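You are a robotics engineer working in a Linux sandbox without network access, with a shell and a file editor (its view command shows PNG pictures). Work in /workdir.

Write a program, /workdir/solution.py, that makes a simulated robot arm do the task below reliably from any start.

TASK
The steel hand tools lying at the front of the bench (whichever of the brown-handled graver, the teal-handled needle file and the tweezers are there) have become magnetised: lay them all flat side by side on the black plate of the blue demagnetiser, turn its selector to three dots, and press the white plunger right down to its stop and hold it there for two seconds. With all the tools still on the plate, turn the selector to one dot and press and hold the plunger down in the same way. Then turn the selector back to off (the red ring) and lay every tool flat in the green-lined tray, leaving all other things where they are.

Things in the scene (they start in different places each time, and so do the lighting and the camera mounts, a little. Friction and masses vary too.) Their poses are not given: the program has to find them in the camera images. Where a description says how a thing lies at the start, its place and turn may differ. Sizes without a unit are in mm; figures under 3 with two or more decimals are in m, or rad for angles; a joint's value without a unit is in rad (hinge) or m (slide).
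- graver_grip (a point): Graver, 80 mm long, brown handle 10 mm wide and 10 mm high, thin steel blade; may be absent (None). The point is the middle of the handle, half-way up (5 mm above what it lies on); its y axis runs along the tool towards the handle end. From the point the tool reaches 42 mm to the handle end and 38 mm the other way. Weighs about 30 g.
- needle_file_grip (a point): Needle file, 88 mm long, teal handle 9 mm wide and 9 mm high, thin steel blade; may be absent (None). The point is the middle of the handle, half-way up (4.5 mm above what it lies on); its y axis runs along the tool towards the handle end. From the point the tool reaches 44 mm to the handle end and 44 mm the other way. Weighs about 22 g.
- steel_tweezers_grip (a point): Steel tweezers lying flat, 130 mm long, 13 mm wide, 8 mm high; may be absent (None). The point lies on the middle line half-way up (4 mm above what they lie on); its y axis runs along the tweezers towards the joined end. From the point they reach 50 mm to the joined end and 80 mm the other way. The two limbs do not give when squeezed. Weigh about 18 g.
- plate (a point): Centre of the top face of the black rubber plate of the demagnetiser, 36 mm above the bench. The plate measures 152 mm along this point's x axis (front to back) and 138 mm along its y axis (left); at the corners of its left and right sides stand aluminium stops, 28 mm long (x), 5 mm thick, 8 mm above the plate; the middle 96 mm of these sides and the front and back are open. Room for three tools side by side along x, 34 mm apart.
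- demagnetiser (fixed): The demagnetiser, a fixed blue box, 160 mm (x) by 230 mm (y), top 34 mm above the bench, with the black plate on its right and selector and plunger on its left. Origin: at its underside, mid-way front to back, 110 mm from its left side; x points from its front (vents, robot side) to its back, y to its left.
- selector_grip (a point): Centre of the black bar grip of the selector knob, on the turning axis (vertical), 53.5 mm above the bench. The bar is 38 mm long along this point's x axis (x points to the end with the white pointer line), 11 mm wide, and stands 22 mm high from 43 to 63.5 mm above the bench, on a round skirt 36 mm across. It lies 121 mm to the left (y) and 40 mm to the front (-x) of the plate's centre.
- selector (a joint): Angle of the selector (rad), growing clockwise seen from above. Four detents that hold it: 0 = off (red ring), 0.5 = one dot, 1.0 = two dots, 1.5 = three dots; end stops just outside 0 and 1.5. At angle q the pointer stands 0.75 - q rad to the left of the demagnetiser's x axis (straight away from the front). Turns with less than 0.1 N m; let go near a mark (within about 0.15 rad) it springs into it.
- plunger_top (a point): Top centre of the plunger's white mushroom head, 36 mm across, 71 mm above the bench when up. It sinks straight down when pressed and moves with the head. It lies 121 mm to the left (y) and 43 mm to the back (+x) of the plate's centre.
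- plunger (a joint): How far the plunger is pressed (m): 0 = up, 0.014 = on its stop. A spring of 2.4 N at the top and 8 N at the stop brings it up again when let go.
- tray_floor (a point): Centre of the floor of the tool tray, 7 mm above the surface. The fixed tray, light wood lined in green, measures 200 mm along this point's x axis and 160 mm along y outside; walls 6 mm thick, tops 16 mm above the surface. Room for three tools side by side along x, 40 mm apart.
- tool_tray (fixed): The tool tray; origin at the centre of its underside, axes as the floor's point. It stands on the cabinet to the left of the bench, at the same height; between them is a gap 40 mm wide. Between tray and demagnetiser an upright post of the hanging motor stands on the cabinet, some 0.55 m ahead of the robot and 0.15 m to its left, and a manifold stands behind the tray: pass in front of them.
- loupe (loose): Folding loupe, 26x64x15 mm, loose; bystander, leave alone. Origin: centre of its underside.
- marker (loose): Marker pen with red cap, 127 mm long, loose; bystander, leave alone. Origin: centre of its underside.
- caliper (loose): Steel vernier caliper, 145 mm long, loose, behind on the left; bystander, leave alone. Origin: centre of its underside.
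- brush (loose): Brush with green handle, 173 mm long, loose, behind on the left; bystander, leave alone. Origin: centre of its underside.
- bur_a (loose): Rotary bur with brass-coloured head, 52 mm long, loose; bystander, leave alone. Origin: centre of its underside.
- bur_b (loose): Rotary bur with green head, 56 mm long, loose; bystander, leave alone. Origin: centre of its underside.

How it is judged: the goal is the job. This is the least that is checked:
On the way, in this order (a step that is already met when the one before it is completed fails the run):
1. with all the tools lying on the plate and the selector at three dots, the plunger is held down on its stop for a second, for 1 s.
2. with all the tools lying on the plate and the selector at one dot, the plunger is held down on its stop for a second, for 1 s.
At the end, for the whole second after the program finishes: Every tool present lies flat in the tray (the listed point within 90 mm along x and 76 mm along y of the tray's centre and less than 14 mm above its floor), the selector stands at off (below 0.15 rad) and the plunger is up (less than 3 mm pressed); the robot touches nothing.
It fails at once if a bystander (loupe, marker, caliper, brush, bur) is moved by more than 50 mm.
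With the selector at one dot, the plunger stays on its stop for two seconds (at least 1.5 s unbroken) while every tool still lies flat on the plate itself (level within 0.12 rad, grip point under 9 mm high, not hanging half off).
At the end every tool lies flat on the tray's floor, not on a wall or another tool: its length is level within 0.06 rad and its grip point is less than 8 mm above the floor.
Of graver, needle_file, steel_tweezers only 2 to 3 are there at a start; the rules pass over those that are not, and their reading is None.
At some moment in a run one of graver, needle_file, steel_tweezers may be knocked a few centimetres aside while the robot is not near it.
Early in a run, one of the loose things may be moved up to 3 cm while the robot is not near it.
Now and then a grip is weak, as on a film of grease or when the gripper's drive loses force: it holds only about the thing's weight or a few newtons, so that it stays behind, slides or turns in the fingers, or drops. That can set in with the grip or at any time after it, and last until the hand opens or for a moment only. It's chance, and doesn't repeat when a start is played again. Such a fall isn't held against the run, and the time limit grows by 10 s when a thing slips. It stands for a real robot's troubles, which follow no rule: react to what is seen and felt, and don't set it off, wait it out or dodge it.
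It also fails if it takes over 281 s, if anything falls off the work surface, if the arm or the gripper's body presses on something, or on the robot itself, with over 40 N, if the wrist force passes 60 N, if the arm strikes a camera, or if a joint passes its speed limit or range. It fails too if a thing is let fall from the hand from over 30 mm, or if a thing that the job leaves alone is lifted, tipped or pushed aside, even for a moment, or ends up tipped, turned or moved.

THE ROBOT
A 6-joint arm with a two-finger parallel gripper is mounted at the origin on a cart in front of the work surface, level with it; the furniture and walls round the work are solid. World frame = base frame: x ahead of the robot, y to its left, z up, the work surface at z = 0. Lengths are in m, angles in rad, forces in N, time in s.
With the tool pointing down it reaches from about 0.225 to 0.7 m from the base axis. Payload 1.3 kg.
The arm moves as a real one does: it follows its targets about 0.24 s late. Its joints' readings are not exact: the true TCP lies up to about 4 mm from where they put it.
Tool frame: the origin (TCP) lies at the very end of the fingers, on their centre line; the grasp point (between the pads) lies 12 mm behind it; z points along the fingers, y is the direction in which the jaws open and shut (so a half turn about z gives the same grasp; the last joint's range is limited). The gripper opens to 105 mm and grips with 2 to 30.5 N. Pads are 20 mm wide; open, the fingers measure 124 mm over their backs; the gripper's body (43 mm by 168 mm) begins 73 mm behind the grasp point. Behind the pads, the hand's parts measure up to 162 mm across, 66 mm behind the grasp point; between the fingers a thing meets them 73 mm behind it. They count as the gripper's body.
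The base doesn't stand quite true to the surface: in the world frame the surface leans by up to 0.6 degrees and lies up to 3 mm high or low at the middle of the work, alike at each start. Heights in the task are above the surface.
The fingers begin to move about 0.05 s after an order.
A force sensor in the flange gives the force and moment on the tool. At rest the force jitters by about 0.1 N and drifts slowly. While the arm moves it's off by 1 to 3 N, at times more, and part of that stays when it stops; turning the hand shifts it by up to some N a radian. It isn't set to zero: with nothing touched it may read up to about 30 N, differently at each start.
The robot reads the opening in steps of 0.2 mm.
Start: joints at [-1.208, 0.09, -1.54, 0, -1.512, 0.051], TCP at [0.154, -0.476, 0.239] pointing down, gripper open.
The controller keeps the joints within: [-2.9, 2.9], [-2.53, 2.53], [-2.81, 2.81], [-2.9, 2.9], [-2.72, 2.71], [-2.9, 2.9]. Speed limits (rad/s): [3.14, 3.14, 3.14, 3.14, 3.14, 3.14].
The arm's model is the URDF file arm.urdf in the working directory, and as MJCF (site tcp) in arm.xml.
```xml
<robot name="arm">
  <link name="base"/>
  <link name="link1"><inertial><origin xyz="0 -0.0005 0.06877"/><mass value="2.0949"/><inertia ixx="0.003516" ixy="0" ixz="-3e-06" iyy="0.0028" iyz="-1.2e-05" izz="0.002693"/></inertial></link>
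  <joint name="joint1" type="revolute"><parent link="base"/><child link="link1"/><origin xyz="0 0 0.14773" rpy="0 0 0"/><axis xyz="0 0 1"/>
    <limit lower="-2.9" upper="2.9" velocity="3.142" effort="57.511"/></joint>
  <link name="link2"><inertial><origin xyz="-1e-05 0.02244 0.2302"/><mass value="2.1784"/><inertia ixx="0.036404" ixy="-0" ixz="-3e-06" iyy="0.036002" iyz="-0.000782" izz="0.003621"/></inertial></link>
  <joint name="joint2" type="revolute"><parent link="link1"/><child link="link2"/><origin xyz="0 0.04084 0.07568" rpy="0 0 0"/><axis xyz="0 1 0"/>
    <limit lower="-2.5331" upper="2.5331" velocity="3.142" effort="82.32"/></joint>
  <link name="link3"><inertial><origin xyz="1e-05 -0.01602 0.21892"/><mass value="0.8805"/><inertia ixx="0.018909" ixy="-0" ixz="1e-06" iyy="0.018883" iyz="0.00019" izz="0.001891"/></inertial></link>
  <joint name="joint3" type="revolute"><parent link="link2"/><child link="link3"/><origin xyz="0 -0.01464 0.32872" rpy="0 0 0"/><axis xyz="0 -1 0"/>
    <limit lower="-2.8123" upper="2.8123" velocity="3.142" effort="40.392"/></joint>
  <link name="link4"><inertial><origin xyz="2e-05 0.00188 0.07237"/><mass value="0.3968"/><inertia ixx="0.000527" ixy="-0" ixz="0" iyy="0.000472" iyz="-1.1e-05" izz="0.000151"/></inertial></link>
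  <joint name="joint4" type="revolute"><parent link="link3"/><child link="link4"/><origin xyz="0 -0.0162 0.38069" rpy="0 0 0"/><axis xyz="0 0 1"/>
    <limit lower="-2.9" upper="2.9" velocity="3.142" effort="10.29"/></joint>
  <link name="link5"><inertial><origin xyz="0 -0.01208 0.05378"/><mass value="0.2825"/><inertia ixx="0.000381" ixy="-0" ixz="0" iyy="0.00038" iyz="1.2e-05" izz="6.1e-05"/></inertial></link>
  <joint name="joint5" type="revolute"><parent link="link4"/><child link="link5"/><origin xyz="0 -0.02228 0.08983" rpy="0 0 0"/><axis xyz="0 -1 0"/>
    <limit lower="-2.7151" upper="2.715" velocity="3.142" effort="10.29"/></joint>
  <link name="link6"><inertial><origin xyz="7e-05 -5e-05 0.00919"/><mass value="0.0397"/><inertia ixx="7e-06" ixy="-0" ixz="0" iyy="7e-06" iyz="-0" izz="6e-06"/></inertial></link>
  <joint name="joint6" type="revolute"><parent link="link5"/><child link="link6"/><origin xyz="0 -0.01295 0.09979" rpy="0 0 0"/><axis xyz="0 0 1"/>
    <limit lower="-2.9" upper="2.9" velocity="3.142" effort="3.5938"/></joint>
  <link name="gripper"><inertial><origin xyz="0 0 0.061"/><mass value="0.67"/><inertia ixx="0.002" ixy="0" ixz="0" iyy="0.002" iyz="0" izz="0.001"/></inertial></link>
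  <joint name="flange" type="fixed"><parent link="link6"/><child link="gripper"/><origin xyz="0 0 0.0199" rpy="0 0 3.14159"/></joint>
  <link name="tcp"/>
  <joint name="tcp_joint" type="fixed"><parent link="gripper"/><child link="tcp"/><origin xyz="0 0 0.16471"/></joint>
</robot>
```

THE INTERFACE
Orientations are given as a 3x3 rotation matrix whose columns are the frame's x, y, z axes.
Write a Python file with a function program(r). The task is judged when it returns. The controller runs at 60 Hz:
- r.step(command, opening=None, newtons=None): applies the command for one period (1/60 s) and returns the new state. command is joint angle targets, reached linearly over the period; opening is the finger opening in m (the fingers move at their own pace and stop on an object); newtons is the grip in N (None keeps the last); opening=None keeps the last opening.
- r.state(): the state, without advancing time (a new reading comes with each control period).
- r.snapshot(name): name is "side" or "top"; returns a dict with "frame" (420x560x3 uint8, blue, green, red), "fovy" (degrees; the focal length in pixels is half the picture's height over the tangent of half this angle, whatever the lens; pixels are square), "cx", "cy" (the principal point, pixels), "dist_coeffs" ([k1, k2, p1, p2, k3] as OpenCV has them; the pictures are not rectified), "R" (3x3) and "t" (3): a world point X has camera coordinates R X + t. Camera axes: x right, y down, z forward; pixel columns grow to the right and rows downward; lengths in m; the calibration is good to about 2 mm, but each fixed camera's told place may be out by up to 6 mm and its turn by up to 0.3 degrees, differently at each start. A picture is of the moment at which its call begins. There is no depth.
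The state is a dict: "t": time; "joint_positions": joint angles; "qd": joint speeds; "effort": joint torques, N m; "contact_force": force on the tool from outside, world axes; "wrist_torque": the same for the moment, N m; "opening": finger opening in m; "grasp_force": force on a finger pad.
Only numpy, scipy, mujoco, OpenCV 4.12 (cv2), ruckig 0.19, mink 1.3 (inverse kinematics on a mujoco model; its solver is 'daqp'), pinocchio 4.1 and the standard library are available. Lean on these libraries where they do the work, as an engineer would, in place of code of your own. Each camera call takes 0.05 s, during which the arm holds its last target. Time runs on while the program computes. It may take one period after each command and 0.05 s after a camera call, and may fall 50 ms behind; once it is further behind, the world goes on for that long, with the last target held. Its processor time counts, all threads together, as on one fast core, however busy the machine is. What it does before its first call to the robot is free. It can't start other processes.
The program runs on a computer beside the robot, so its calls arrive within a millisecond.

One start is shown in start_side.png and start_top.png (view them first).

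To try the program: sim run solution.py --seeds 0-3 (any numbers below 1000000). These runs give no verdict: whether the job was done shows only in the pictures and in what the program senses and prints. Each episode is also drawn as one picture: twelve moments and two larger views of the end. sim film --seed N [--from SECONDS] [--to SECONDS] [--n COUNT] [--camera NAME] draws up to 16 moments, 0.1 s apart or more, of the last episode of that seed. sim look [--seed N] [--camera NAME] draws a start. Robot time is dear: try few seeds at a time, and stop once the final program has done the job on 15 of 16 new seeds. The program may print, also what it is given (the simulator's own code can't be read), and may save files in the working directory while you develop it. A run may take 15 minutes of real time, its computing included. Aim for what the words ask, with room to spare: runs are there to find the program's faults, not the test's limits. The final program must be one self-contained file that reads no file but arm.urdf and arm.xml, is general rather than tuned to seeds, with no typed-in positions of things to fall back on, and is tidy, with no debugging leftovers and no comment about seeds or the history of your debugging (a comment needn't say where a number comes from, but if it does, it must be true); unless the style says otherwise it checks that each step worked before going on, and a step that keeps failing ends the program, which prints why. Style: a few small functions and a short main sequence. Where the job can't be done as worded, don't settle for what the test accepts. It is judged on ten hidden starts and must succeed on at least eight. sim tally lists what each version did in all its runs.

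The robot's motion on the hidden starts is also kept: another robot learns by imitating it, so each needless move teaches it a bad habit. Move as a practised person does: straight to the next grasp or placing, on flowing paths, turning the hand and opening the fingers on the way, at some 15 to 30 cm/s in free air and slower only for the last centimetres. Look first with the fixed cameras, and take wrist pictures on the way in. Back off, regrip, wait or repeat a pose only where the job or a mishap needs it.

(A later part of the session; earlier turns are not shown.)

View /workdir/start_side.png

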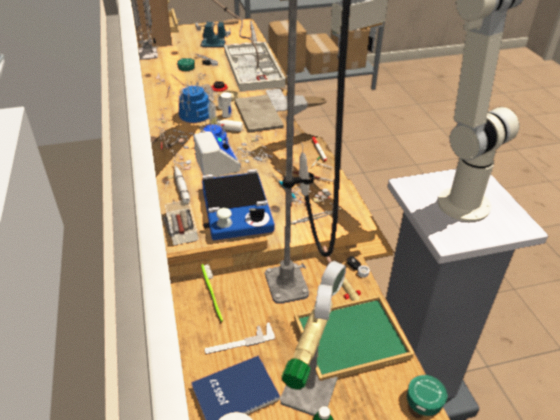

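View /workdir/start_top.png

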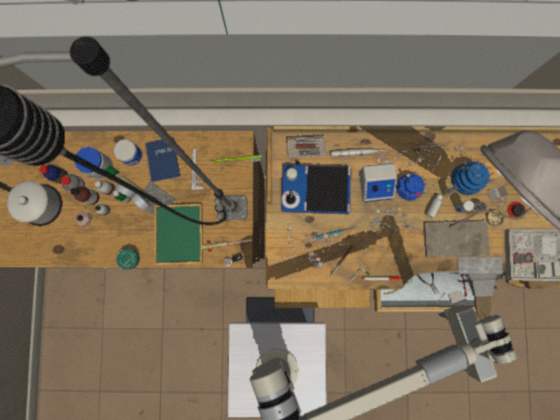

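```bash
cd /workdir && sed -n 1,520p solution.py
```

```bash
cd /workdir && sed -n 520,990p solution.py; sim tally
```

```text
"""Demagnetise the steel hand tools and put them away in the tray.

Things are found with the top camera, on a plan view of the work; heights are felt.
A flat pose is (x, y, angle); a pose of the hand, which points down, is (x, y, z, yaw).
"""
from collections import Counter, deque
from dataclasses import dataclass, replace
from functools import cached_property, partial
from itertools import product

import cv2
import mink
import mujoco
import numpy as np
import ruckig
from scipy.interpolate import BSpline
from scipy.spatial.distance import cdist

cv2.setNumThreads(0)

# Motion
DT = 1 / 60
LEAD = 0.12                     # s by which targets run ahead, to offset part of the lag
SPEED, ACCEL, JERK = 0.28, 0.8, 6.0
CREEP = 0.018                   # speed when feeling for a surface
TURN_RADIUS = 0.125             # metres of path that a radian of yaw counts for
CRUISE = 0.095                  # height of the fingertips between places
WRIST_RANGE = 2.75
PAST_POST = ((0.39, 0.03), (0.40, 0.25))    # the way in front of the post and its cable
VIEW_X = 0.25                   # drawn back to here, the arm hides none of the work
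TOOL_GRIP, KNOB_GRIP = 20.0, 14.0
TRIES = 5                       # a step is given up when the same thing goes wrong this often

# The demagnetiser, in the frame of its plate
BOX, SELECTOR, PLUNGER = (0.0, 0.037), (-0.040, 0.121), (0.043, 0.121)
SELECTOR_TOP, PLUNGER_TOP, PLUNGER_TRAVEL = 0.0635, 0.071, 0.014
DETENTS = OFF, ONE_DOT, TWO_DOTS, THREE_DOTS = 0.0, 0.5, 1.0, 1.5
HOLD = 2.0

# The plan view: rows run along x, columns along y
CELL = 0.0015
CORNER = np.array([0.23, -0.44])
GRID = CORNER + CELL * np.moveaxis(np.mgrid[:334, :620], 0, -1).astype(np.float32)
CART_FRONT, CART_HALF_WIDTH = 0.1535, 0.159


class Mishap(Exception):
    """A step did not work."""


class ToolMoved(Mishap):
    """A tool is not where it should be."""


class NothingThere(Mishap):
    """The fingers closed on nothing where the tweezers showed only faintly."""


# ---------------------------------------------------------------- geometry

def ramp(x, zero, one):
    return np.clip((x - zero) / (one - zero), 0, 1)


def to_world(pose, points):
    """Points given in the frame of a flat pose, or of each of many, in the world."""
    points = np.asarray(points, np.float32)
    pose = np.asarray(pose, np.float32)
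    x, y, angle = pose.T.reshape(3, *pose.shape[:-1], *[1] * (points.ndim - 1))
    c, s, u, v = np.cos(angle), np.sin(angle), points[..., 0], points[..., 1]
    return np.stack([x + c * u - s * v, y + s * u + c * v], -1)


def to_local(pose, points):
    return to_world((0, 0, -pose[2]), np.asarray(points) - pose[:2])


def lattice(along, across):
    """Points for every pair of coordinates, indexed [along, across]."""
    return np.stack(np.meshgrid(along, across, indexing="ij"), -1)


def climb(score, poses, turn=0.015):
    """Hill-climb from each flat pose; return the best pose reached and its score."""
    steps = np.array(list(product((0, -1, 1), repeat=3))) * (0.001, 0.001, turn)
    poses = np.atleast_2d(poses)
    for size in (2, 2, 1, 1, 0.5, 0.25):
        trials = poses[:, None] + size * steps
        scores = score(trials.reshape(-1, 3)).reshape(len(poses), -1)
        poses = trials[np.arange(len(poses)), scores.argmax(1)]
    return poses[scores.max(1).argmax()], scores.max()


def turned_every(degrees, spots):
    """Flat poses at these spots in all directions."""
    angles = np.radians(np.arange(0, 360, degrees))
    return np.c_[np.repeat(spots, len(angles), 0), np.tile(angles, len(spots))]


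def best(score, poses, count):
    """The highest-scoring poses, best first."""
    scores = [score(poses[i:i + 500]) for i in range(0, len(poses), 500)]
    return poses[np.argsort(-np.concatenate(scores))[:count]]


@dataclass(eq=False)
class Tool:
    """Lengths run from the grip point; the pose's angle points to the handle end."""
    name: str
    colour: str                 # the map of a View in which it shows
    butt: float                 # the handle end
    neck: float                 # the other end of the part that can be gripped
    tip: float                  # the end of the blade
    tang: float = 0.0           # steel that sticks out past the handle end
    pose: np.ndarray = None
    doubtful: bool = False      # seen only faintly, and not yet held

    def line(self, start, end):
        return to_world(self.pose, lattice(np.linspace(start, end, 30), 0)[:, 0])

    def body(self):
        return self.line(self.butt, self.neck)

    def whole(self):
        return self.line(self.butt + self.tang, self.tip)

    def end_for_end(self, pose):
        """The other pose in which the handle would cover the same spot."""
        return np.r_[to_world(pose, (self.butt + self.neck, 0)), pose[2] + np.pi]


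@dataclass(eq=False)
class Surface:
    """The plate or the tray's floor, on which tools are laid along x."""
    name: str
    pose: np.ndarray
    half: tuple
    height: float
    slack: tuple                # by how much a tool's end may seem to pass the edges
    middle: tuple               # where the row of tools is centred
    pitch: float                # distance between neighbouring tools

    def contains(self, points, margin=0.0):
        return (abs(to_local(self.pose, points)) < np.add(self.half, margin)).all(-1)


def on_demagnetiser(plate, points):
    return (abs(to_local(plate.pose, points) - BOX) < (0.080, 0.115)).all(-1)


# ---------------------------------------------------------------- camera and fixtures

def side(start, end, z):
    """Outline samples (x, y, z, normal x, normal y) along a straight edge."""
    along = np.subtract(end, start) / np.linalg.norm(np.subtract(end, start))
    return np.c_[np.linspace(start, end, 30), np.tile([z, -along[1], along[0]], (30, 1))]


def rectangle(x, y, z):
    corners = [(x, y), (-x, y), (-x, -y), (x, -y)]
    return np.vstack([side(corners[i - 1], corners[i], z) for i in range(4)])


def circle(centre, radius, z):
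    angles = np.linspace(0, 2 * np.pi, 24, endpoint=False)
    normals = np.c_[np.cos(angles), np.sin(angles)]
    return np.c_[centre + radius * normals, np.full(24, z), normals]


class Camera:
    """The top camera, its told place corrected on the edges of the robot's own cart."""

    def __init__(self, r):
        self.r = r
        self.lens = r.snapshot("top")
        self.shift = np.zeros(2)
        self.first = self.picture(6)
        x, y = CART_FRONT, CART_HALF_WIDTH
        cart = [side((x, -y), (x, y), 0), side((x, y), (-x, y), 0), side((x, -y), (-x, -y), 0)]
        score = partial(self.contrast, np.vstack(cart))
        span = np.arange(-0.018, 0.019, 0.002)
        shifts = np.array(list(product(span, span, [0])))
        self.shift = climb(score, best(score, shifts, 1), turn=0)[0][:2]

    def picture(self, frames):
        return sum(self.r.snapshot("top")["frame"].astype(np.float32) for _ in range(frames)) / frames

    def pixels(self, xy, z):
        """Where world points show in the picture (the lens has radial distortion only)."""
        lens = self.lens
        rot = np.asarray(lens["R"])
        p = (xy + self.shift) @ rot[:, :2].T + np.multiply.outer(z, rot[:, 2]) + lens["t"]
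        ray = p[..., :2] / p[..., 2:]
        k1, k2, _, _, k3 = lens["dist_coeffs"]
        ray *= np.polyval([k3, k2, k1, 1], (ray ** 2).sum(-1, keepdims=True))
        focal = len(lens["frame"]) / 2 / np.tan(np.radians(lens["fovy"]) / 2)
        return np.float32(focal * ray + (lens["cx"], lens["cy"]))

    def colours(self, picture, xy, z):
        return cv2.remap(picture, self.pixels(xy, z), None, cv2.INTER_CUBIC,
                         borderMode=cv2.BORDER_REPLICATE)

    def contrast(self, outline, poses):
        """Mean change of colour across an outline in the first picture, for each pose."""
        xy, z, step = outline[:, :2], outline[:, 2], 0.002 * outline[:, 3:]
        a, b = (self.colours(self.first, to_world(poses, xy + s), z) for s in (step, -step))
        return np.linalg.norm(a - b, axis=-1).mean(1)


def share(mask, size):
    """For each cell of a plan mask, how much of the rectangle round it is set."""
    return cv2.blur(np.float32(mask), (round(size[1] / CELL), round(size[0] / CELL)))


def locate(camera, name, likeness, outline):
    """Pose of a fixture: roughly where a plan map of likeness peaks, exactly by its outline."""
    if likeness.max() < 0.4:
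        raise Mishap(f"cannot find the {name}")
    x, y = GRID.reshape(-1, 2)[likeness.argmax()]
    span = np.arange(-0.012, 0.013, 0.003)
    poses = np.array(list(product(x + span, y + span, np.arange(-0.2, 0.21, 0.04))))
    score = partial(camera.contrast, outline)
    return climb(score, best(score, poses, 3))[0]


def find_plate(camera):
    b, g, r = cv2.split(camera.colours(camera.first, GRID, 0.034))
    rubber = share((b > 0.72 * r) & (b < 1.3 * r) & (g < 95), (0.152, 0.138))
    panel = np.roll(share(b > 1.3 * r, (0.160, 0.082)), -round(0.110 / CELL), axis=1)
    outline = np.vstack([side((-0.045, 0.069), (0.045, 0.069), 0.036),
                         side((0.080, -0.060), (0.080, 0.060), 0.034),
                         side((-0.080, -0.070), (-0.080, 0.140), 0.0),
                         circle(PLUNGER, 0.018, PLUNGER_TOP - 0.004),
                         circle(SELECTOR, 0.030, 0.035)])
    pose = locate(camera, "demagnetiser", rubber * ramp(panel, 0, 0.5), outline)
    return Surface("plate", pose, (0.076, 0.064), 0.036, (0.010, 0.003), (0.0, 0.0), 0.038)


def find_tray(camera):
    b, g, r = cv2.split(camera.colours(camera.first, GRID, 0.007))
    x, y = 0.094, 0.074
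    lining = share((g > 1.15 * r) & (g > b), (2 * x, 2 * y))
    pose = locate(camera, "tray", lining, rectangle(x, y, 0.012))
    return Surface("tray", pose, (x, y), 0.007, (0.004, 0.0), (-0.008, 0.004), 0.036)


def read_selector(camera, picture, plate):
    """The detent at which the white pointer line stands."""
    axis = to_world(plate.pose, SELECTOR)
    poses = [(*axis, plate.pose[2] + 0.75 - q) for q in DETENTS]
    line = lattice(np.linspace(0.007, 0.014, 8), 0)[:, 0]
    colours = camera.colours(picture, to_world(poses, line), SELECTOR_TOP)
    return DETENTS[colours.mean((1, 2)).argmax()]


# ---------------------------------------------------------------- finding the tools

def cells(points):
    """World points as (column, row) of the plan view."""
    return np.float32((points - np.float32(CORNER))[..., ::-1] / CELL)


def sample(plan, poses, points):
    """Values of a plan map at points given in the frame of each pose."""
    at = cells(to_world(poses, points))
    return cv2.remap(plan, at.reshape(len(at), -1, 2), None, cv2.INTER_LINEAR).reshape(at.shape[:-1])


def draw(plan, line, width, value):
    start, end = np.rint(cells(line[[0, -1]])).astype(int).tolist()
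    cv2.line(plan, start, end, value, round(width / CELL))


def limbs(outward):
    """Points along the tweezers' two limbs, moved outward; indexed [along, limb, outward]."""
    along = np.arange(-78, 30, 3.0)
    spread = np.interp(along, (-80, -70, -54, -30, 0, 18, 34), (0.5, 2.5, 5, 5.8, 5, 3.5, 1.5))
    across = (spread[:, None, None] + outward) * np.array([[1], [-1]])
    return np.stack(np.broadcast_arrays(along[:, None, None], across), -1) / 1000


LIMBS = limbs(np.array([0, 4.5, -4.5]))
JOINED_END = lattice((0.037, 0.0415, 0.046), (0, -0.007, 0.007))


class View:
    """A picture turned into plan maps of how much each spot looks like each tool."""

    def __init__(self, scene, picture, hidden):
        self.scene = scene
        self.picture = np.maximum(picture[scene.window] - scene.haze, 5)
        self.hidden = self.plan(hidden[scene.window])

    def plan(self, image):
        return cv2.remap(np.float32(image), *self.scene.plan_pixels, cv2.INTER_CUBIC)

    @cached_property
    def teal(self):
        b, g, r = cv2.split(self.picture + 5)
        bluer = ramp(cv2.morphologyEx(b / g, cv2.MORPH_TOPHAT, np.ones((7, 7))), 0.08, 0.18)
        return self.plan(ramp(r / g + 0.15 * self.scene.rubber, 1.0, 0.75) * ramp(b / g, 0.78, 0.88)
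                         * ramp(b / g, 1.45, 1.3) * np.maximum(bluer, self.scene.rubber))

    @cached_property
    def brown(self):
        b, g, r = cv2.split(self.picture + 5)
        not_red = cv2.dilate(r / g, np.ones((5, 5))) < 2.5
        darker = ramp(g / cv2.morphologyEx(g, cv2.MORPH_CLOSE, np.ones((7, 7))), 0.9, 0.7)
        return self.plan(ramp((r + b - 2 * g) / r, 0.03, 0.14) * ramp(r / g, 1.15, 1.35)
                         * not_red * np.maximum(darker, self.scene.rubber))

    @cached_property
    def red(self):
        b, g, r = cv2.split(self.picture + 5)
        return self.plan(ramp((r + b - 2 * g) / r, 0.05, 0.2) * ramp(r / g, 1.3, 1.6))

    @cached_property
    def sharp(self):
        return cv2.split(np.maximum(2 * self.picture - cv2.GaussianBlur(self.picture, (0, 0), 0.8), 5))

    @cached_property
    def steel(self):
        """How much greyer a spot is than the wood or lining round it, or paler than rubber."""
        b, g, r = self.sharp
        grey = np.minimum(b, r) / np.where(self.scene.rubber, 255, g)
        ground = cv2.morphologyEx(cv2.blur(grey, (3, 3)), cv2.MORPH_OPEN, np.ones((7, 7)))
        return self.plan(grey - cv2.blur(ground, (3, 3)))

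    @cached_property
    def shine(self):
        b, g, _ = self.sharp
        return self.plan(b / cv2.medianBlur(np.uint8(np.minimum(g, 255)), 9))

    def handle_score(self, plan, tool, poses):
        """Above zero where a bar of the handle's colour and size lies."""
        bar = lattice(np.linspace(tool.neck, tool.butt, 23), (-0.01, -0.002, 0, 0.002, 0.01))
        beyond = lattice(np.r_[tool.neck - np.array([3, 6]) / 1e3, tool.butt + np.array([3, 6]) / 1e3], 0)
        bar, beyond = sample(plan, poses, bar), sample(plan, poses, beyond)
        return (bar[..., 1:4].mean((1, 2)) - bar[..., ::4].min(2).mean(1)
                - 0.1 * beyond.mean((1, 2)) - 0.25)

    def tweezers_score(self, plan, poses):
        """Above zero where the marks look more like the tweezers than like swarf."""
        stretches = sample(plan, poses, LIMBS).reshape(len(poses), 9, 4, 2, 3).mean(2)
        limb, outside, inside = np.moveaxis(stretches, -1, 0)
        ridge = np.clip((limb - (outside + inside) / 2) / 0.05, -0.6, 1)
        faintest = np.sort(limb.reshape(len(poses), -1))[:, :5]
        gap = inside[:, 2:6]
        end = sample(plan, poses, JOINED_END)
        shine = sample(self.shine, poses, JOINED_END).mean(1)
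        return (0.10 * ramp(ramp(limb, 0.02, 0.06).mean((1, 2)), 0.1, 0.7)          # grey
                + 0.22 * ridge.mean((1, 2))                                         # thin lines,
                + 0.05 * ridge.min(2).mean(1)                                       # paired,
                + 0.08 * ramp(faintest, 0, 0.07).mean(1)                            # unbroken,
                + 0.11 * ramp((end[..., 0] - end[..., 1:].mean(2)).min(1), 0, 0.2)  # with a narrow,
                + 0.10 * ramp(shine[:, 0] - shine[:, 1:].max(1), 0, 0.3)            # bright end;
                - 0.30 * ramp(limb, 0.15, 0.3).mean((1, 2))                         # not bold,
                - 0.04 * ramp(gap, 0, 0.1).mean((1, 2))                             # not filled in,
                - 0.40 * ramp(np.median(gap, axis=(1, 2)), 0.1, 0.18)               # nor solid, as a pen is
                - 0.435)

    def toppled_score(self, plan, poses):
        """Above zero where tweezers lie on one limb: a solid steel strip with no red on it."""
        strip = lattice(np.linspace(-0.074, 0.048, 21), (0, -0.01, 0.01))
        grey = sample(plan, poses, strip)
        solid = ramp(grey[..., 0] - grey[..., 1:].mean(2), 0.12, 0.3)
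        past_butt = ramp(sample(plan, poses, lattice((0.054, 0.058), 0)), 0.1, 0.3).mean((1, 2))
        taper = np.clip(grey[:, -3:, 0].mean(1) - grey[:, :3, 0].mean(1), -0.2, 0.2)
        red = sample(self.red, poses, strip[:, 0]).max(1)
        return 0.6 * (solid.mean(1) - 0.8) + 0.1 * taper - 0.05 * past_butt - 0.2 * red

    def scorer(self, tool, plan):
        if tool.colour != "steel":
            return partial(self.handle_score, plan, tool)
        if tool.pose is None or tool.doubtful:
            return partial(self.tweezers_score, plan)
        return lambda poses: np.maximum(self.tweezers_score(plan, poses), self.toppled_score(plan, poses))

    def search(self, tool, plan):
        """The pose at which a tool best fits a plan map, and the score of the fit."""
        tweezers = tool.colour == "steel"
        level, degrees = (0.17, 2.5) if tweezers else (0.4, 10)
        spots = GRID[::2, ::2][plan[::2, ::2] > level]
        if not len(spots):
            return None, -1.0
        poses = turned_every(degrees, spots)
        score = self.scorer(tool, plan)
        if tweezers:                # each spot is tried as the joined end
            poses[:, :2] = to_world(poses, -JOINED_END[1, 0])
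            poses = best(lambda p: ramp(sample(plan, p, LIMBS[1::3, :, 0]), 0, 0.06).mean((1, 2)),
                         poses, 8000)
        poses = best(score, poses, 300)
        distinct = np.unique(np.round(poses / (0.01, 0.01, 0.12)), axis=0, return_index=True)[1]
        return climb(score, poses[np.sort(distinct)[:12]])

    def blade_last(self, tool, pose):
        """Of the two ways a handle can lie, the one with the blade at its neck."""
        poses = np.array([pose, tool.end_for_end(pose)])
        blade = lattice(np.linspace(tool.neck - 0.006, tool.tip + 0.004, 18), (0, -0.006, 0.006))
        grey = sample(self.steel, poses, blade).reshape(2, 6, 3, 3).mean(2)
        ridge = np.clip(grey[..., 0] - grey[..., 1:].mean(2), -0.05, 0.1)
        return poses[(ridge + np.minimum(grey[..., 0], 0.1)).mean(1).argmax()]

    def hidden_along(self, tool):
        along = np.linspace(tool.neck - 0.008, tool.butt + 0.008, 20)
        return sample(self.hidden, [tool.pose], lattice(along, 0)).max() > 0.5

    def track(self, tool):
        """A tool's pose near its last one: unchanged if the arm hides it, None if it is gone."""
        plan = getattr(self, tool.colour)
        if not self.hidden_along(tool):
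            near = to_world(tool.pose, lattice((-0.005, 0.005), (-0.004, 0.004))).reshape(-1, 2)
            starts = np.vstack([tool.pose, np.c_[near, np.full(4, tool.pose[2])]])
            pose, fit = climb(self.scorer(tool, plan), starts)
            slide, drift = abs(to_local(tool.pose, pose[:2]))
            close = slide < 0.011 and drift < 0.010 and abs(pose[2] - tool.pose[2]) < 0.09
            return pose if close and fit > -0.07 else None
        if tool.colour == "steel":
            points, level = LIMBS[..., 0, :], 0.04
        else:
            points, level = lattice(np.linspace(tool.neck, tool.butt, 20), 0), 0.08
        points = np.array([points + (0, drift) for drift in np.arange(-0.006, 0.007, 0.002)])
        seen = (sample(self.hidden, [tool.pose], points)[0] < 0.5).all(0)
        gone = seen.mean() > 0.4 and sample(plan, [tool.pose], points)[0][:, seen].mean(1).max() < level
        return None if gone else tool.pose


class Scene:
    """Where the fixtures and the tools are, kept up to date from the top camera."""

    def __init__(self, r, arm):
        self.arm = arm
        self.camera = camera = Camera(r)
        self.plate, self.tray = find_plate(camera), find_tray(camera)
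        self.pointer = read_selector(camera, camera.first, self.plate)
        self.setting = self.pointer             # None while the selector may be between detents
        self.first_hidden = self.arm_shape()
        self.prepare_plan()
        self.view = self.first_view
        self.front = self.front_of_bench()
        self.tools, self.first_tools = [], []
        self.seek(Tool("graver", "brown", 0.042, -0.038, -0.081))
        self.seek(Tool("needle file", "teal", 0.044, -0.044, -0.097, tang=0.009))
        self.seek(Tool("tweezers", "steel", 0.050, -0.080, -0.080))
        self.tools.sort(key=lambda tool: tool.pose[1])

    def ground(self, points):
        """Height of what a tool at these points lies on."""
        return np.select([on_demagnetiser(self.plate, points), self.tray.contains(points)],
                         [self.plate.height, self.tray.height])

    def prepare_plan(self):
        """Work out which pixels make up the plan view, and the haze that lifts their black."""
        camera = self.camera
        pixels = camera.pixels(GRID, self.ground(GRID) + 0.006)
        left, top, width, height = cv2.boundingRect(pixels.reshape(-1, 2))
        self.window = np.s_[top:top + height, left:left + width]
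        self.plan_pixels = cv2.convertMaps(pixels - np.float32([left, top]), None, cv2.CV_16SC2)
        corners = to_world(self.plate.pose, np.array([(1, 1), (1, -1), (-1, -1), (-1, 1)]) * (0.08, 0.07))
        rubber = np.zeros(camera.first.shape[:2], np.uint8)
        cv2.fillConvexPoly(rubber, np.rint(camera.pixels(corners, self.plate.height)).astype(int), 1)
        self.rubber = rubber[self.window] > 0
        self.haze = np.maximum(np.median(camera.first[rubber > 0], axis=0) - 34, 0)
        self.first_view = View(self, camera.first, self.first_hidden)

    def front_of_bench(self):
        """Plan mask of the bench in front of the demagnetiser and beside its right corner."""
        x, y = np.moveaxis(to_local(self.plate.pose, GRID), -1, 0)
        bench = (GRID[..., 0] > VIEW_X + 0.01) & (GRID[..., 1] < self.plate.pose[1] + 0.19)
        return np.uint8(bench & (x < np.where(y < -0.09, -0.05, -0.085)))

    def arm_shape(self):
        """Mask of the picture's pixels that the arm covers."""
        mask = np.zeros(self.camera.first.shape[:2], np.uint8)
        for ends, radius in self.arm.capsules():
            rims = np.vstack([circle(end[:2], radius, end[2]) for end in ends])
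            hull = cv2.convexHull(np.int32(np.rint(self.camera.pixels(rims[:, :2], rims[:, 2]))))
            cv2.fillConvexPoly(mask, hull, 1)
        return mask

    def clutter(self, colour):
        """A plan map of the first picture, with the tools found in it rubbed out."""
        plan = np.maximum(getattr(self.first_view, colour), 0)
        for tool in self.first_tools:
            draw(plan, tool.body(), 0.022 if tool.colour == "steel" else 0.016, 0)
        return plan

    def seek(self, tool):
        """Add a tool to the list if it lies on the bench in front of the demagnetiser."""
        view, tweezers = self.first_view, tool.colour == "steel"
        pose, fit = view.search(tool, self.clutter(tool.colour) * self.front)
        must_be_there = tweezers and len(self.tools) < 2
        if fit > (-0.15 if must_be_there else -0.025):
            tool.pose = pose if tweezers else view.blade_last(tool, pose)
            tool.doubtful = bool(tweezers and fit < 0.05)
            self.tools.append(tool)
            self.first_tools.append(replace(tool))
        elif must_be_there:
            raise Mishap("cannot find two tools on the bench")

    def rule_out(self, tool):
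        """What was taken for this tool is swarf: see whether it lies anywhere else."""
        self.tools.remove(tool)
        self.first_tools = [first for first in self.first_tools if first.name != tool.name]
        draw(self.front, tool.line(tool.butt, tool.butt - 0.016), 0.012, 0)
        self.seek(tool)

    def look(self, frames):
        return View(self, self.camera.picture(frames), self.arm_shape())

    def realign(self, offset):
        """Take note that the hand finds things this far from where the camera puts them."""
        self.camera.shift -= offset
        self.plate.pose[:2] += offset
        self.tray.pose[:2] += offset
        self.prepare_plan()

    def check(self, tools):
        """Make sure at a glance that these tools still lie where they did."""
        view = self.look(1)
```

```text
        view = self.look(1)
        for tool in tools:
            if view.track(tool) is None:
                raise ToolMoved(f"the {tool.name} moved")

    def update(self, all_in_view=False):
        """See where the tools lie now; return whether all are accounted for."""
        self.view = view = self.look(4)
        lying = [tool for tool in self.tools if tool not in self.arm.holding]
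        found_all = True
        for tool in sorted(lying, key=lambda tool: tool.colour == "steel"):
            pose = view.track(tool)
            if pose is None:
                pose = self.find_again(tool, all_in_view)
            if pose is None:
                found_all = False
            else:
                tool.pose = pose
        return found_all

    def find_again(self, tool, all_in_view):
        """Search round a tool's last place, leaving out the marks that were there at first."""
        view, tweezers = self.view, tool.colour == "steel"
        near = np.linalg.norm(GRID - np.float32(tool.pose[:2]), axis=-1) < 0.25
        fresh = (getattr(view, tool.colour) - self.clutter(tool.colour)) * (near & (view.hidden < 0.5))
        for other in self.tools:
            if tweezers and other is not tool:
                draw(fresh, other.body(), 0.012, 0)
        pose, fit = view.search(tool, fresh)
        if fit < (-0.1 if all_in_view else 0):
            return None
        if not all_in_view and view.hidden_along(replace(tool, pose=pose)):
            return None
        # A blade does not show on every ground, but a knock or a fall seldom turns a tool far.
        return pose if tweezers or np.cos(pose[2] - tool.pose[2]) > 0 else tool.end_for_end(pose)

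    def gap(self, tool, points):
        """Distance from the points to the middle line of the nearest other tool that is not in hand."""
        others = [other for other in self.tools if other not in (tool, *self.arm.holding)]
        return min((cdist(points, other.body()).min() for other in others), default=np.inf)

    def rods_near(self, point):
        """Points on the marker and the burs: straight pale things close to the marker's red ends."""
        plan, red = (np.where(self.view.hidden < 0.5, getattr(self.view, colour), self.clutter(colour))
                     * self.front for colour in ("steel", "red"))
        for tool, marks in product(self.tools, (plan, red)):
            draw(marks, tool.whole(), 0.018, 0)
        spots = GRID[::2, ::2][plan[::2, ::2] > 0.1]
        near = (np.linalg.norm(spots - point, axis=1) < 0.07) & (cdist(spots, GRID[red > 0.8]) < 0.08).any(1)
        poses = turned_every(6, np.vstack([point, spots[near]]))
        grey = sample(plan, poses, lattice(np.linspace(-0.017, 0.017, 15), (0, -0.01, 0.01)))
        grey = grey.reshape(-1, 5, 3, 3).mean(2)
        rods = (grey[..., 0].min(1) > 0.11) & (np.sort(grey[..., 1:].max(2))[:, -2] < 0.04)
        return to_world(poses[rods], lattice(np.linspace(-0.03, 0.03, 11), 0)).reshape(-1, 2)

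    def things_round(self, tool):
        """Points along the middle of everything that the fingers must miss when taking a tool."""
        things = [other.body() for other in self.tools if other is not tool]
        if on_demagnetiser(self.plate, tool.pose[:2]):
            stops = lattice(np.outer((-1, 1), (0.05, 0.06, 0.07)).ravel(), (-0.071, 0.071))
            knobs = [circle(centre, 0.014, 0)[:, :2] for centre in (SELECTOR, PLUNGER)]
            things.append(to_world(self.plate.pose, np.vstack([*stops, *knobs])))
        else:
            things += [to_world(self.plate.pose, rectangle(0.076, 0.111, 0)[:, :2] + BOX),
                       to_world(self.tray.pose, rectangle(0.098, 0.078, 0)[:, :2]),
                       self.rods_near(tool.pose[:2])]
        return np.vstack(things)

    def strays(self, surface):
        """The tools that do not lie properly on a surface."""
        return [tool for tool in self.tools
                if not (surface.contains(tool.body(), surface.slack).all()
                        and surface.contains(tool.whole(), 0.02).all()
                        and self.gap(tool, tool.body()) > 0.005)]


# ---------------------------------------------------------------- the arm

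class Arm:
    """Smooth moves of the downward-pointing hand, guarded by the wrist's force sensor."""

    def __init__(self, r):
        model = mujoco.MjModel.from_xml_path("arm.xml")
        self.planned, self.measured = mink.Configuration(model), mink.Configuration(model)
        self.task = mink.FrameTask("tcp", "site", position_cost=1.0, orientation_cost=0.3)
        self.r = r
        self.state = r.state()
        self.command = self.state["joint_positions"]
        self.forces = deque([self.state["contact_force"]] * 20, maxlen=20)
        self.holding = []
        self.stop(settle=0)

    @staticmethod
    def hand_pose(configuration):
        site = configuration.data.site("tcp")
        roughly = configuration.q[0] - configuration.q[5]
        yaw = np.unwrap([roughly, np.arctan2(site.xmat[3], site.xmat[0])])[1]
        return np.r_[site.xpos, yaw]

    def actual(self):
        self.measured.update(self.state["joint_positions"])
        return self.hand_pose(self.measured)

    def capsules(self):
        """The arm's rough shape: sets of points, each to be padded by a radius."""
        x, y, z, yaw = self.actual()
        shoulder, elbow, forearm, wrist = self.measured.data.xpos[2:6]
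        ends = to_world((x, y, yaw), [(0, 0.07), (0, -0.07)])
        gripper = [(*end, z + height) for end in ends for height in (0.08, 0.165)]
        return [((shoulder, elbow), 0.07), ((elbow, forearm, wrist), 0.04), ((wrist,), 0.055),
                ((wrist, (x, y, z)), 0.03), (gripper, 0.032)]

    def stop(self, settle=0.25):
        """Come to rest at the last target sent."""
        self.planned.update(self.command)
        self.pose = self.hand_pose(self.planned)
        self.wait(settle)

    def step(self, pose, opening=None, newtons=None, lead=0.0):
        before = self.planned.q
        rotation = mink.SO3.from_rpy_radians(np.pi, 0, pose[3])
        self.task.set_target(mink.SE3.from_rotation_and_translation(rotation, pose[:3]))
        for _ in range(2):
            self.planned.integrate_inplace(mink.solve_ik(self.planned, [self.task], DT, "daqp", 1e-9), DT)
        self.pose = np.array(pose)
        self.command = self.planned.q + lead * (self.planned.q - before) / DT
        self.state = self.r.step(self.command, opening, newtons)
        self.forces.append(self.state["contact_force"])

    def wait(self, seconds, opening=None, newtons=None):
        for _ in range(round(seconds / DT)):
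            self.step(self.pose, opening, newtons)

    def earlier_force(self):
        return np.mean(list(self.forces)[:10], axis=0)

    def check_grip(self):
        if self.holding and self.state["opening"] < 0.004:
            name, self.holding = self.holding[0].name, []
            raise Mishap(f"the {name} slipped out of the fingers")

    def follow(self, points, opening=None, end_speed=0.0, glance=None):
        """Run along a spline with these control poses.

        A glance is a distance and a check, to be made on coming that close to the goal.
        """
        points = np.vstack([self.pose, points])
        if glance and np.linalg.norm((points[0] - points[-1])[:3]) < glance[0] + 0.05:
            glance = None
        degree = min(3, len(points) - 1)
        knots = np.r_[[0] * degree, np.linspace(0, 1, len(points) - degree + 1), [1] * degree]
        path = BSpline(knots, points, degree)(np.linspace(0, 1, 600))
        pieces = np.linalg.norm(np.diff(path, axis=0) * (1, 1, 1, TURN_RADIUS), axis=1)
        lengths = np.r_[0, np.cumsum(pieces)]
        for done in profile(lengths[-1], SPEED, end_speed):
            pose = np.array([np.interp(done, lengths, column) for column in path.T])
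            self.step(pose, opening if done > 0.04 else None, lead=LEAD)
            if done < 0.05:         # the hand is still coming free of what it last touched
                self.forces.extend([self.forces[-1]] * len(self.forces))
            if np.linalg.norm(self.forces[-1] - self.earlier_force()) > 15:
                self.step(self.actual())
                raise Mishap("the hand met something")
            self.check_grip()
            if glance and np.linalg.norm((pose - points[-1])[:3]) < glance[0]:
                glance[1]()
                glance = None

    def hop(self, goal, **options):
        """Rise, cross over (in front of the post, if it is in the way) and come down on a pose."""
        start, goal = self.pose, np.array(goal)
        low, high = sorted((start[1], goal[1]))
        detour = [(x, y, CRUISE, goal[3]) for x, y in PAST_POST if low < y < high]
        up, down = ([(x, y, z + part * (CRUISE - z), yaw) for part in (0.55, 1) if z < CRUISE - 0.01]
                    for x, y, z, yaw in (start, goal))
        detour.sort(key=lambda point: abs(point[1] - start[1]))
        self.follow([*up, *detour, *down[::-1], goal], **options)

    def touch_down(self, lowest):
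        """Sink until the hand, or what it holds, meets something, and ease off."""
        while self.forces[-1][2] - self.earlier_force()[2] < 2.5:
            if self.pose[2] < lowest:
                raise Mishap("felt no surface under the hand")
            self.step(self.pose - (0, 0, CREEP * DT, 0), lead=LEAD)
        (x, y, _, yaw), z = self.pose, self.actual()[2]
        unloaded, peak = self.earlier_force()[2], 0.0
        for _ in range(12):         # the joints stick: it takes a short pull to take the load off
            push = self.forces[-1][2] - unloaded
            peak = max(peak, push)
            if push < 0.55 * peak:
                break
            self.step(np.array([x, y, z + 0.010, yaw]))
        self.pose = np.array([x, y, z + 0.001, yaw])

    def land(self, xy, height, yaw, **options):
        self.hop((*xy, height + 0.007, yaw), end_speed=CREEP, **options)
        self.touch_down(height - 0.016)

    def give_way(self, yaw, **options):
        """Take one step to a yaw, following whatever draws the hand sideways."""
        xy = self.pose[:2] + 5 * DT * (self.actual() - self.pose)[:2]
        self.step(np.r_[xy, self.pose[2], yaw], **options)

    def settle_fingers(self):
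        for _ in range(20):
            before = self.state["opening"]
            self.wait(2 * DT)
            if abs(self.state["opening"] - before) < 0.0005:
                break

    def release(self, wider=0.015):
        """Start to open the fingers; that takes about as long as a look at the scene."""
        self.holding = []
        self.step(self.pose, self.state["opening"] + wider)

    def withdraw(self):
        """Draw the hand back so that the camera sees all of the work."""
        x, y, z, yaw = self.pose
        square = min(reachable_yaws((VIEW_X, y, 0)), key=lambda other: abs(other - yaw))
        rise = [(x, y, height, yaw) for height in (z + 0.03, CRUISE) if z < CRUISE - 0.03]
        self.follow([*rise, (VIEW_X, y, CRUISE, square)])
        self.wait(0.1)


def reachable_yaws(pose):
    """The yaws within the wrist's range that line the hand up with a flat pose."""
    bearing = np.arctan2(pose[1], pose[0])
    yaws = pose[2] % np.pi + np.pi * np.arange(-2, 2)
    return yaws[abs(bearing - yaws) < WRIST_RANGE]


def profile(length, speed, end_speed=0.0):
    """Distances covered at each period of a jerk-limited move from rest."""
    move, motion = ruckig.InputParameter(1), ruckig.Trajectory(1)
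    move.target_position, move.target_velocity = [length], [end_speed]
    move.max_velocity, move.max_acceleration, move.max_jerk = [speed], [ACCEL], [JERK]
    ruckig.Ruckig(1).calculate(move, motion)
    return [motion.at_time(t)[0][0] for t in np.arange(motion.duration, 0, -DT)[::-1]]


# ---------------------------------------------------------------- the job

def choose_grip(scene, tool):
    """How far from its grip point to take a tool and how wide to open, to touch nothing else."""
    things = to_local(tool.pose, scene.things_round(tool))
    wanted = 0.056 if tool.doubtful else 0.036

    def merit(choice):
        shift, opening = choice
        along, across = abs(things - (shift, 0)).T - [[0.01], [opening / 2]]
        room = np.hypot(np.maximum(along, 0), np.maximum(abs(across - 0.005) - 0.005, 0)).min()
        between = ((along < 0.004) & (across < 0)).any()
        return (min(room, opening / 2, wanted / 2) + 2 * min(room, 0.008) - 0.015 * between
                - 0.1 * abs(opening - wanted) - 0.25 * abs(shift))

    return max(product((0, -0.01, 0.01, -0.02, 0.02, -0.03, 0.03),
                       (0.056, 0.046, 0.036, 0.032, 0.028, 0.025, 0.022, 0.019)), key=merit)


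def choose_lane(scene, tool, surface):
    """Where across a surface to lay a tool: its own place in the row, if that is free."""
    def merit(lane):
        line = to_world(surface.pose, lattice(np.linspace(-0.07, 0.07, 30), lane)[:, 0])
        return min(scene.gap(tool, line), 0.03) - 0.05 * abs(lane - own)

    own = surface.middle[1] + surface.pitch * (scene.tools.index(tool) - (len(scene.tools) - 1) / 2)
    return max([own, *np.linspace(-0.042, 0.042, 22)], key=merit)


def choose_yaws(arm, tool, surface):
    """Yaws at which to take and to lay a tool, handle to the front if the wrist allows it.

    Handle to the front keeps the hand clear of the cable that hangs by the tray.
    """
    def cost(yaws):
        take, lay = yaws
        handle_back = np.cos(tool.pose[2] + lay - take - surface.pose[2]) > 0
        return handle_back, abs(take - arm.pose[3]) + abs(lay - take)

    return min(product(reachable_yaws(tool.pose), reachable_yaws(surface.pose)), key=cost)


def take_hold(arm, scene, tool, yaw):
    """Grip a tool, with any other that lies hard against it; return their poses in the hand."""
    shift, opening = choose_grip(scene, tool)
    hand, ground = np.r_[to_world(tool.pose, (shift, 0)), yaw], scene.ground(tool.pose[:2])
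    arm.land(hand[:2], ground, yaw, opening=opening, glance=(0.2, partial(scene.check, [tool])))
    right_down = arm.pose[2] < ground + 0.0055
    arm.wait(0.05, opening=0.0, newtons=TOOL_GRIP)
    beside = [other for other in scene.tools if other is not tool
              and (abs(to_local(hand, other.body())) < (0.012, opening / 2)).all(1).any()]
    arm.holding = [tool, *beside]
    scene.update()              # while the fingers close
    arm.settle_fingers()
    width = arm.state["opening"]
    arm.holding = [tool, *beside] if width > 0.016 else [tool]
    if not 0.005 < width / len(arm.holding) < 0.016:
        arm.holding = []
        if tool.doubtful and right_down and width < 0.002:
            raise NothingThere(f"found nothing where the {tool.name} seemed to lie")
        raise Mishap(f"did not get hold of the {tool.name}")
    tool.doubtful = False
    row = sorted(arm.holding, key=lambda held: to_local(hand, held.pose[:2])[1])
    return {held: np.array([to_local(hand, held.pose[:2])[0], width * ((i + 0.5) / len(row) - 0.5),
                            np.pi * (np.cos(held.pose[2] - yaw) < 0)]) for i, held in enumerate(row)}


def lay_down(arm, scene, load, surface, yaw):
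    """Lay what is in the hand along a free lane of a surface."""
    ends = [to_world(pose, (end, 0))[0] for tool, pose in load.items()
            for end in (tool.butt + tool.tang, tool.tip)]
    there = [tool for tool in scene.tools if tool not in load and surface.contains(tool.pose[:2])]
    while arm.holding:
        middle = to_world(surface.pose, (surface.middle[0], choose_lane(scene, arm.holding[0], surface)))
        try:
            arm.land(to_world((*middle, yaw), (-(min(ends) + max(ends)) / 2, 0)), surface.height, yaw,
                     glance=(0.3, partial(scene.check, there)) if there else None)
            arm.check_grip()
            arm.release()
        except ToolMoved:           # the lane may no longer be free
            arm.stop()
            scene.update()
        finally:
            hand = arm.actual()[[0, 1, 3]]
            for tool, pose in load.items():
                tool.pose = np.r_[to_world(hand, pose[:2]), hand[2] + pose[2]]


def transfer(arm, scene, tool, surface):
    take, lay = choose_yaws(arm, tool, surface)
    load = take_hold(arm, scene, tool, take)
    lay_down(arm, scene, load, surface, lay)
    keep_track(scene)


def keep_track(scene, surface=None):
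    """Make sure that no tool has gone missing, or has left the surface that it should lie on."""
    if not scene.update():
        raise Mishap("a tool has moved out of sight")
    if surface and scene.strays(surface):
        raise ToolMoved(f"not every tool lies on the {surface.name}")


def lay_out(arm, scene, surface):
    """Bring every tool that is not yet there onto the plate or into the tray."""
    for _ in range(len(scene.tools) + TRIES):
        strays = scene.strays(surface)
        if not strays:
            return
        transfer(arm, scene, strays[0 if surface is scene.plate else -1], surface)
    raise Mishap(f"the tools do not stay on the {surface.name}")


def turn_selector(arm, scene, setting):
    if scene.setting == setting:
        return
    axis = to_world(scene.plate.pose, SELECTOR)
    start, end = (scene.plate.pose[2] + 0.75 - q for q in (scene.pointer, setting))
    arm.hop((*axis, SELECTOR_TOP - 0.011, start), opening=0.034)
    arm.wait(0.25, opening=0.0, newtons=KNOB_GRIP)
    scene.setting, before = None, arm.actual()
    for done in profile(abs(end - start) * TURN_RADIUS, 0.2):
        arm.give_way(start + np.sign(end - start) * done / TURN_RADIUS, lead=LEAD)
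    for _ in range(round(0.25 / DT)):
        arm.give_way(end)
    after = arm.actual()
    # Jaws shut flat on the 11 mm bar show that it points the way the hand does.
    if not 0.009 < arm.state["opening"] < 0.0125 or abs(after[3] - end) > 0.08:
        raise Mishap("the selector did not follow the hand")
    arm.release(wider=0.023)
    scene.setting = scene.pointer = setting
    if abs(end - start) > 0.4:
        # The hand has swung round the knob's true axis, which tells how far out the camera is.
        swing = to_world((0, 0, after[3] - before[3]), np.eye(2)).T
        offset = np.linalg.solve(np.eye(2) - swing, after[:2] - swing @ before[:2]) - axis
        if 0.002 < np.linalg.norm(offset) < 0.010:
            scene.realign(offset)
    keep_track(scene, scene.plate if setting != OFF else None)


def press_plunger(arm, scene):
    """Press until the push is well above the spring's 8 N, and keep it so."""
    stop = PLUNGER_TOP - PLUNGER_TRAVEL
    arm.hop((*to_world(scene.plate.pose, PLUNGER), PLUNGER_TOP + 0.005, arm.pose[3]),
            opening=0.0, end_speed=0.025)
    unloaded = np.mean(list(arm.forces)[-4:], axis=0)[2]
    deadline, held = arm.state["t"] + 3 * HOLD, 0.0
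    while held < HOLD:
        push, height = arm.forces[-1][2] - unloaded, arm.actual()[2]
        if arm.state["t"] > deadline or height < stop - 0.009:
            raise Mishap("could not hold the plunger on its stop")
        held = held + DT if push > 11 and height < stop + 0.007 else 0.0
        speed = np.interp(push, (4, 9, 11, 14, 19, 30), (0.025, 0.012, 0.002, 0, 0, -0.01))
        arm.step(arm.pose - (0, 0, speed * DT, 0))


def demagnetise(arm, scene, setting):
    lay_out(arm, scene, scene.plate)
    turn_selector(arm, scene, setting)
    press_plunger(arm, scene)
    keep_track(scene, scene.plate)


def put_away(arm, scene):
    turn_selector(arm, scene, OFF)
    lay_out(arm, scene, scene.tray)
    survey(arm, scene)
    if scene.strays(scene.tray) or scene.setting != OFF:
        raise ToolMoved("not every tool lies in the tray with the selector off")


def survey(arm, scene):
    """Stand back and see where everything is."""
    arm.withdraw()
    scene.pointer = read_selector(scene.camera, scene.camera.picture(2), scene.plate)
    if scene.pointer != scene.setting:
        scene.setting = None
    if not scene.update(all_in_view=True):
        raise Mishap("a tool is nowhere to be seen")


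def recover(arm, scene, mishap):
    """Free the hand and find out how things lie after a mishap."""
    arm.stop()
    if arm.holding:
        arm.touch_down(-0.016)
    if 0.004 < arm.state["opening"] < 0.026 and not isinstance(mishap, ToolMoved):
        arm.release()
        arm.wait(0.2)
    if isinstance(mishap, ToolMoved) and scene.update():
        return
    if isinstance(mishap, NothingThere):
        scene.rule_out(next(tool for tool in scene.tools if tool.doubtful))
    survey(arm, scene)


def persist(step, arm, scene, *args):
    """Do a step, taking it up again after a mishap."""
    mishap, count = None, Counter()
    while count[str(mishap)] < TRIES:
        try:
            if mishap:
                recover(arm, scene, mishap)
            return step(arm, scene, *args)
        except Mishap as error:
            mishap = error
            count[str(mishap)] += 1
            print(f"{arm.state['t']:.1f} s: {mishap}")
    raise Mishap(f"{step.__name__} keeps failing: {mishap}")


def program(r):
    arm = Arm(r)
    try:
        scene = Scene(r, arm)
        print("Found:", ", ".join(tool.name for tool in scene.tools))
        persist(demagnetise, arm, scene, THREE_DOTS)
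        persist(demagnetise, arm, scene, ONE_DOT)
        persist(put_away, arm, scene)
        print("Done: the tools are demagnetised and lie in the tray; the selector is off.")
    except Mishap as mishap:
        print("Stopped:", mishap)
versions 1-2: 26 runs
version 3, grab.py: 48 runs, on seeds 24-71; peak wrist force 0 N, highest fall 0 mm, largest shift of a thing to be left alone 0 mm
version 4, probe.py: 1 runs, on seeds 0; peak wrist force 24 N, highest fall 0 mm, largest shift of a thing to be left alone 0 mm
version 5, dev.py: 2 runs, on seeds 4-5; peak wrist force 22 N, highest fall 0 mm, largest shift of a thing to be left alone 0 mm
version 6, probe.py: 1 runs, on seeds 3; peak wrist force 14 N, highest fall 0 mm, largest shift of a thing to be left alone 0 mm
version 7, dev.py: 10 runs, on seeds 4-7,100-105; peak wrist force 23 N, highest fall 9 mm, largest shift of a thing to be left alone 0 mm
version 8, dev.py: 6 runs, on seeds 102-107; peak wrist force 22 N, highest fall 8 mm, largest shift of a thing to be left alone 349 mm
version 9, grab.py: 108 runs, on seeds 72-179; peak wrist force 0 N, highest fall 0 mm, largest shift of a thing to be left alone 0 mm
version 10, dev.py: 4 runs, on seeds 94,103,146,154; peak wrist force 22 N, highest fall 0 mm, largest shift of a thing to be left alone 0 mm
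version 11, dev.py: 4 runs, on seeds 110-113; peak wrist force 23 N, highest fall 763 mm, largest shift of a thing to be left alone 0 mm
version 12, dev.py: 4 runs, on seeds 5,105,107,146; peak wrist force 20 N, highest fall 0 mm, largest shift of a thing to be left alone 0 mm
version 13, dev.py: 3 runs, on seeds 5,107,146; peak wrist force 12 N, highest fall 0 mm, largest shift of a thing to be left alone 0 mm
version 14, dev.py: 4 runs, on seeds 120-123; peak wrist force 23 N, highest fall 0 mm, largest shift of a thing to be left alone 0 mm
The program as it stands hasn't run.
```

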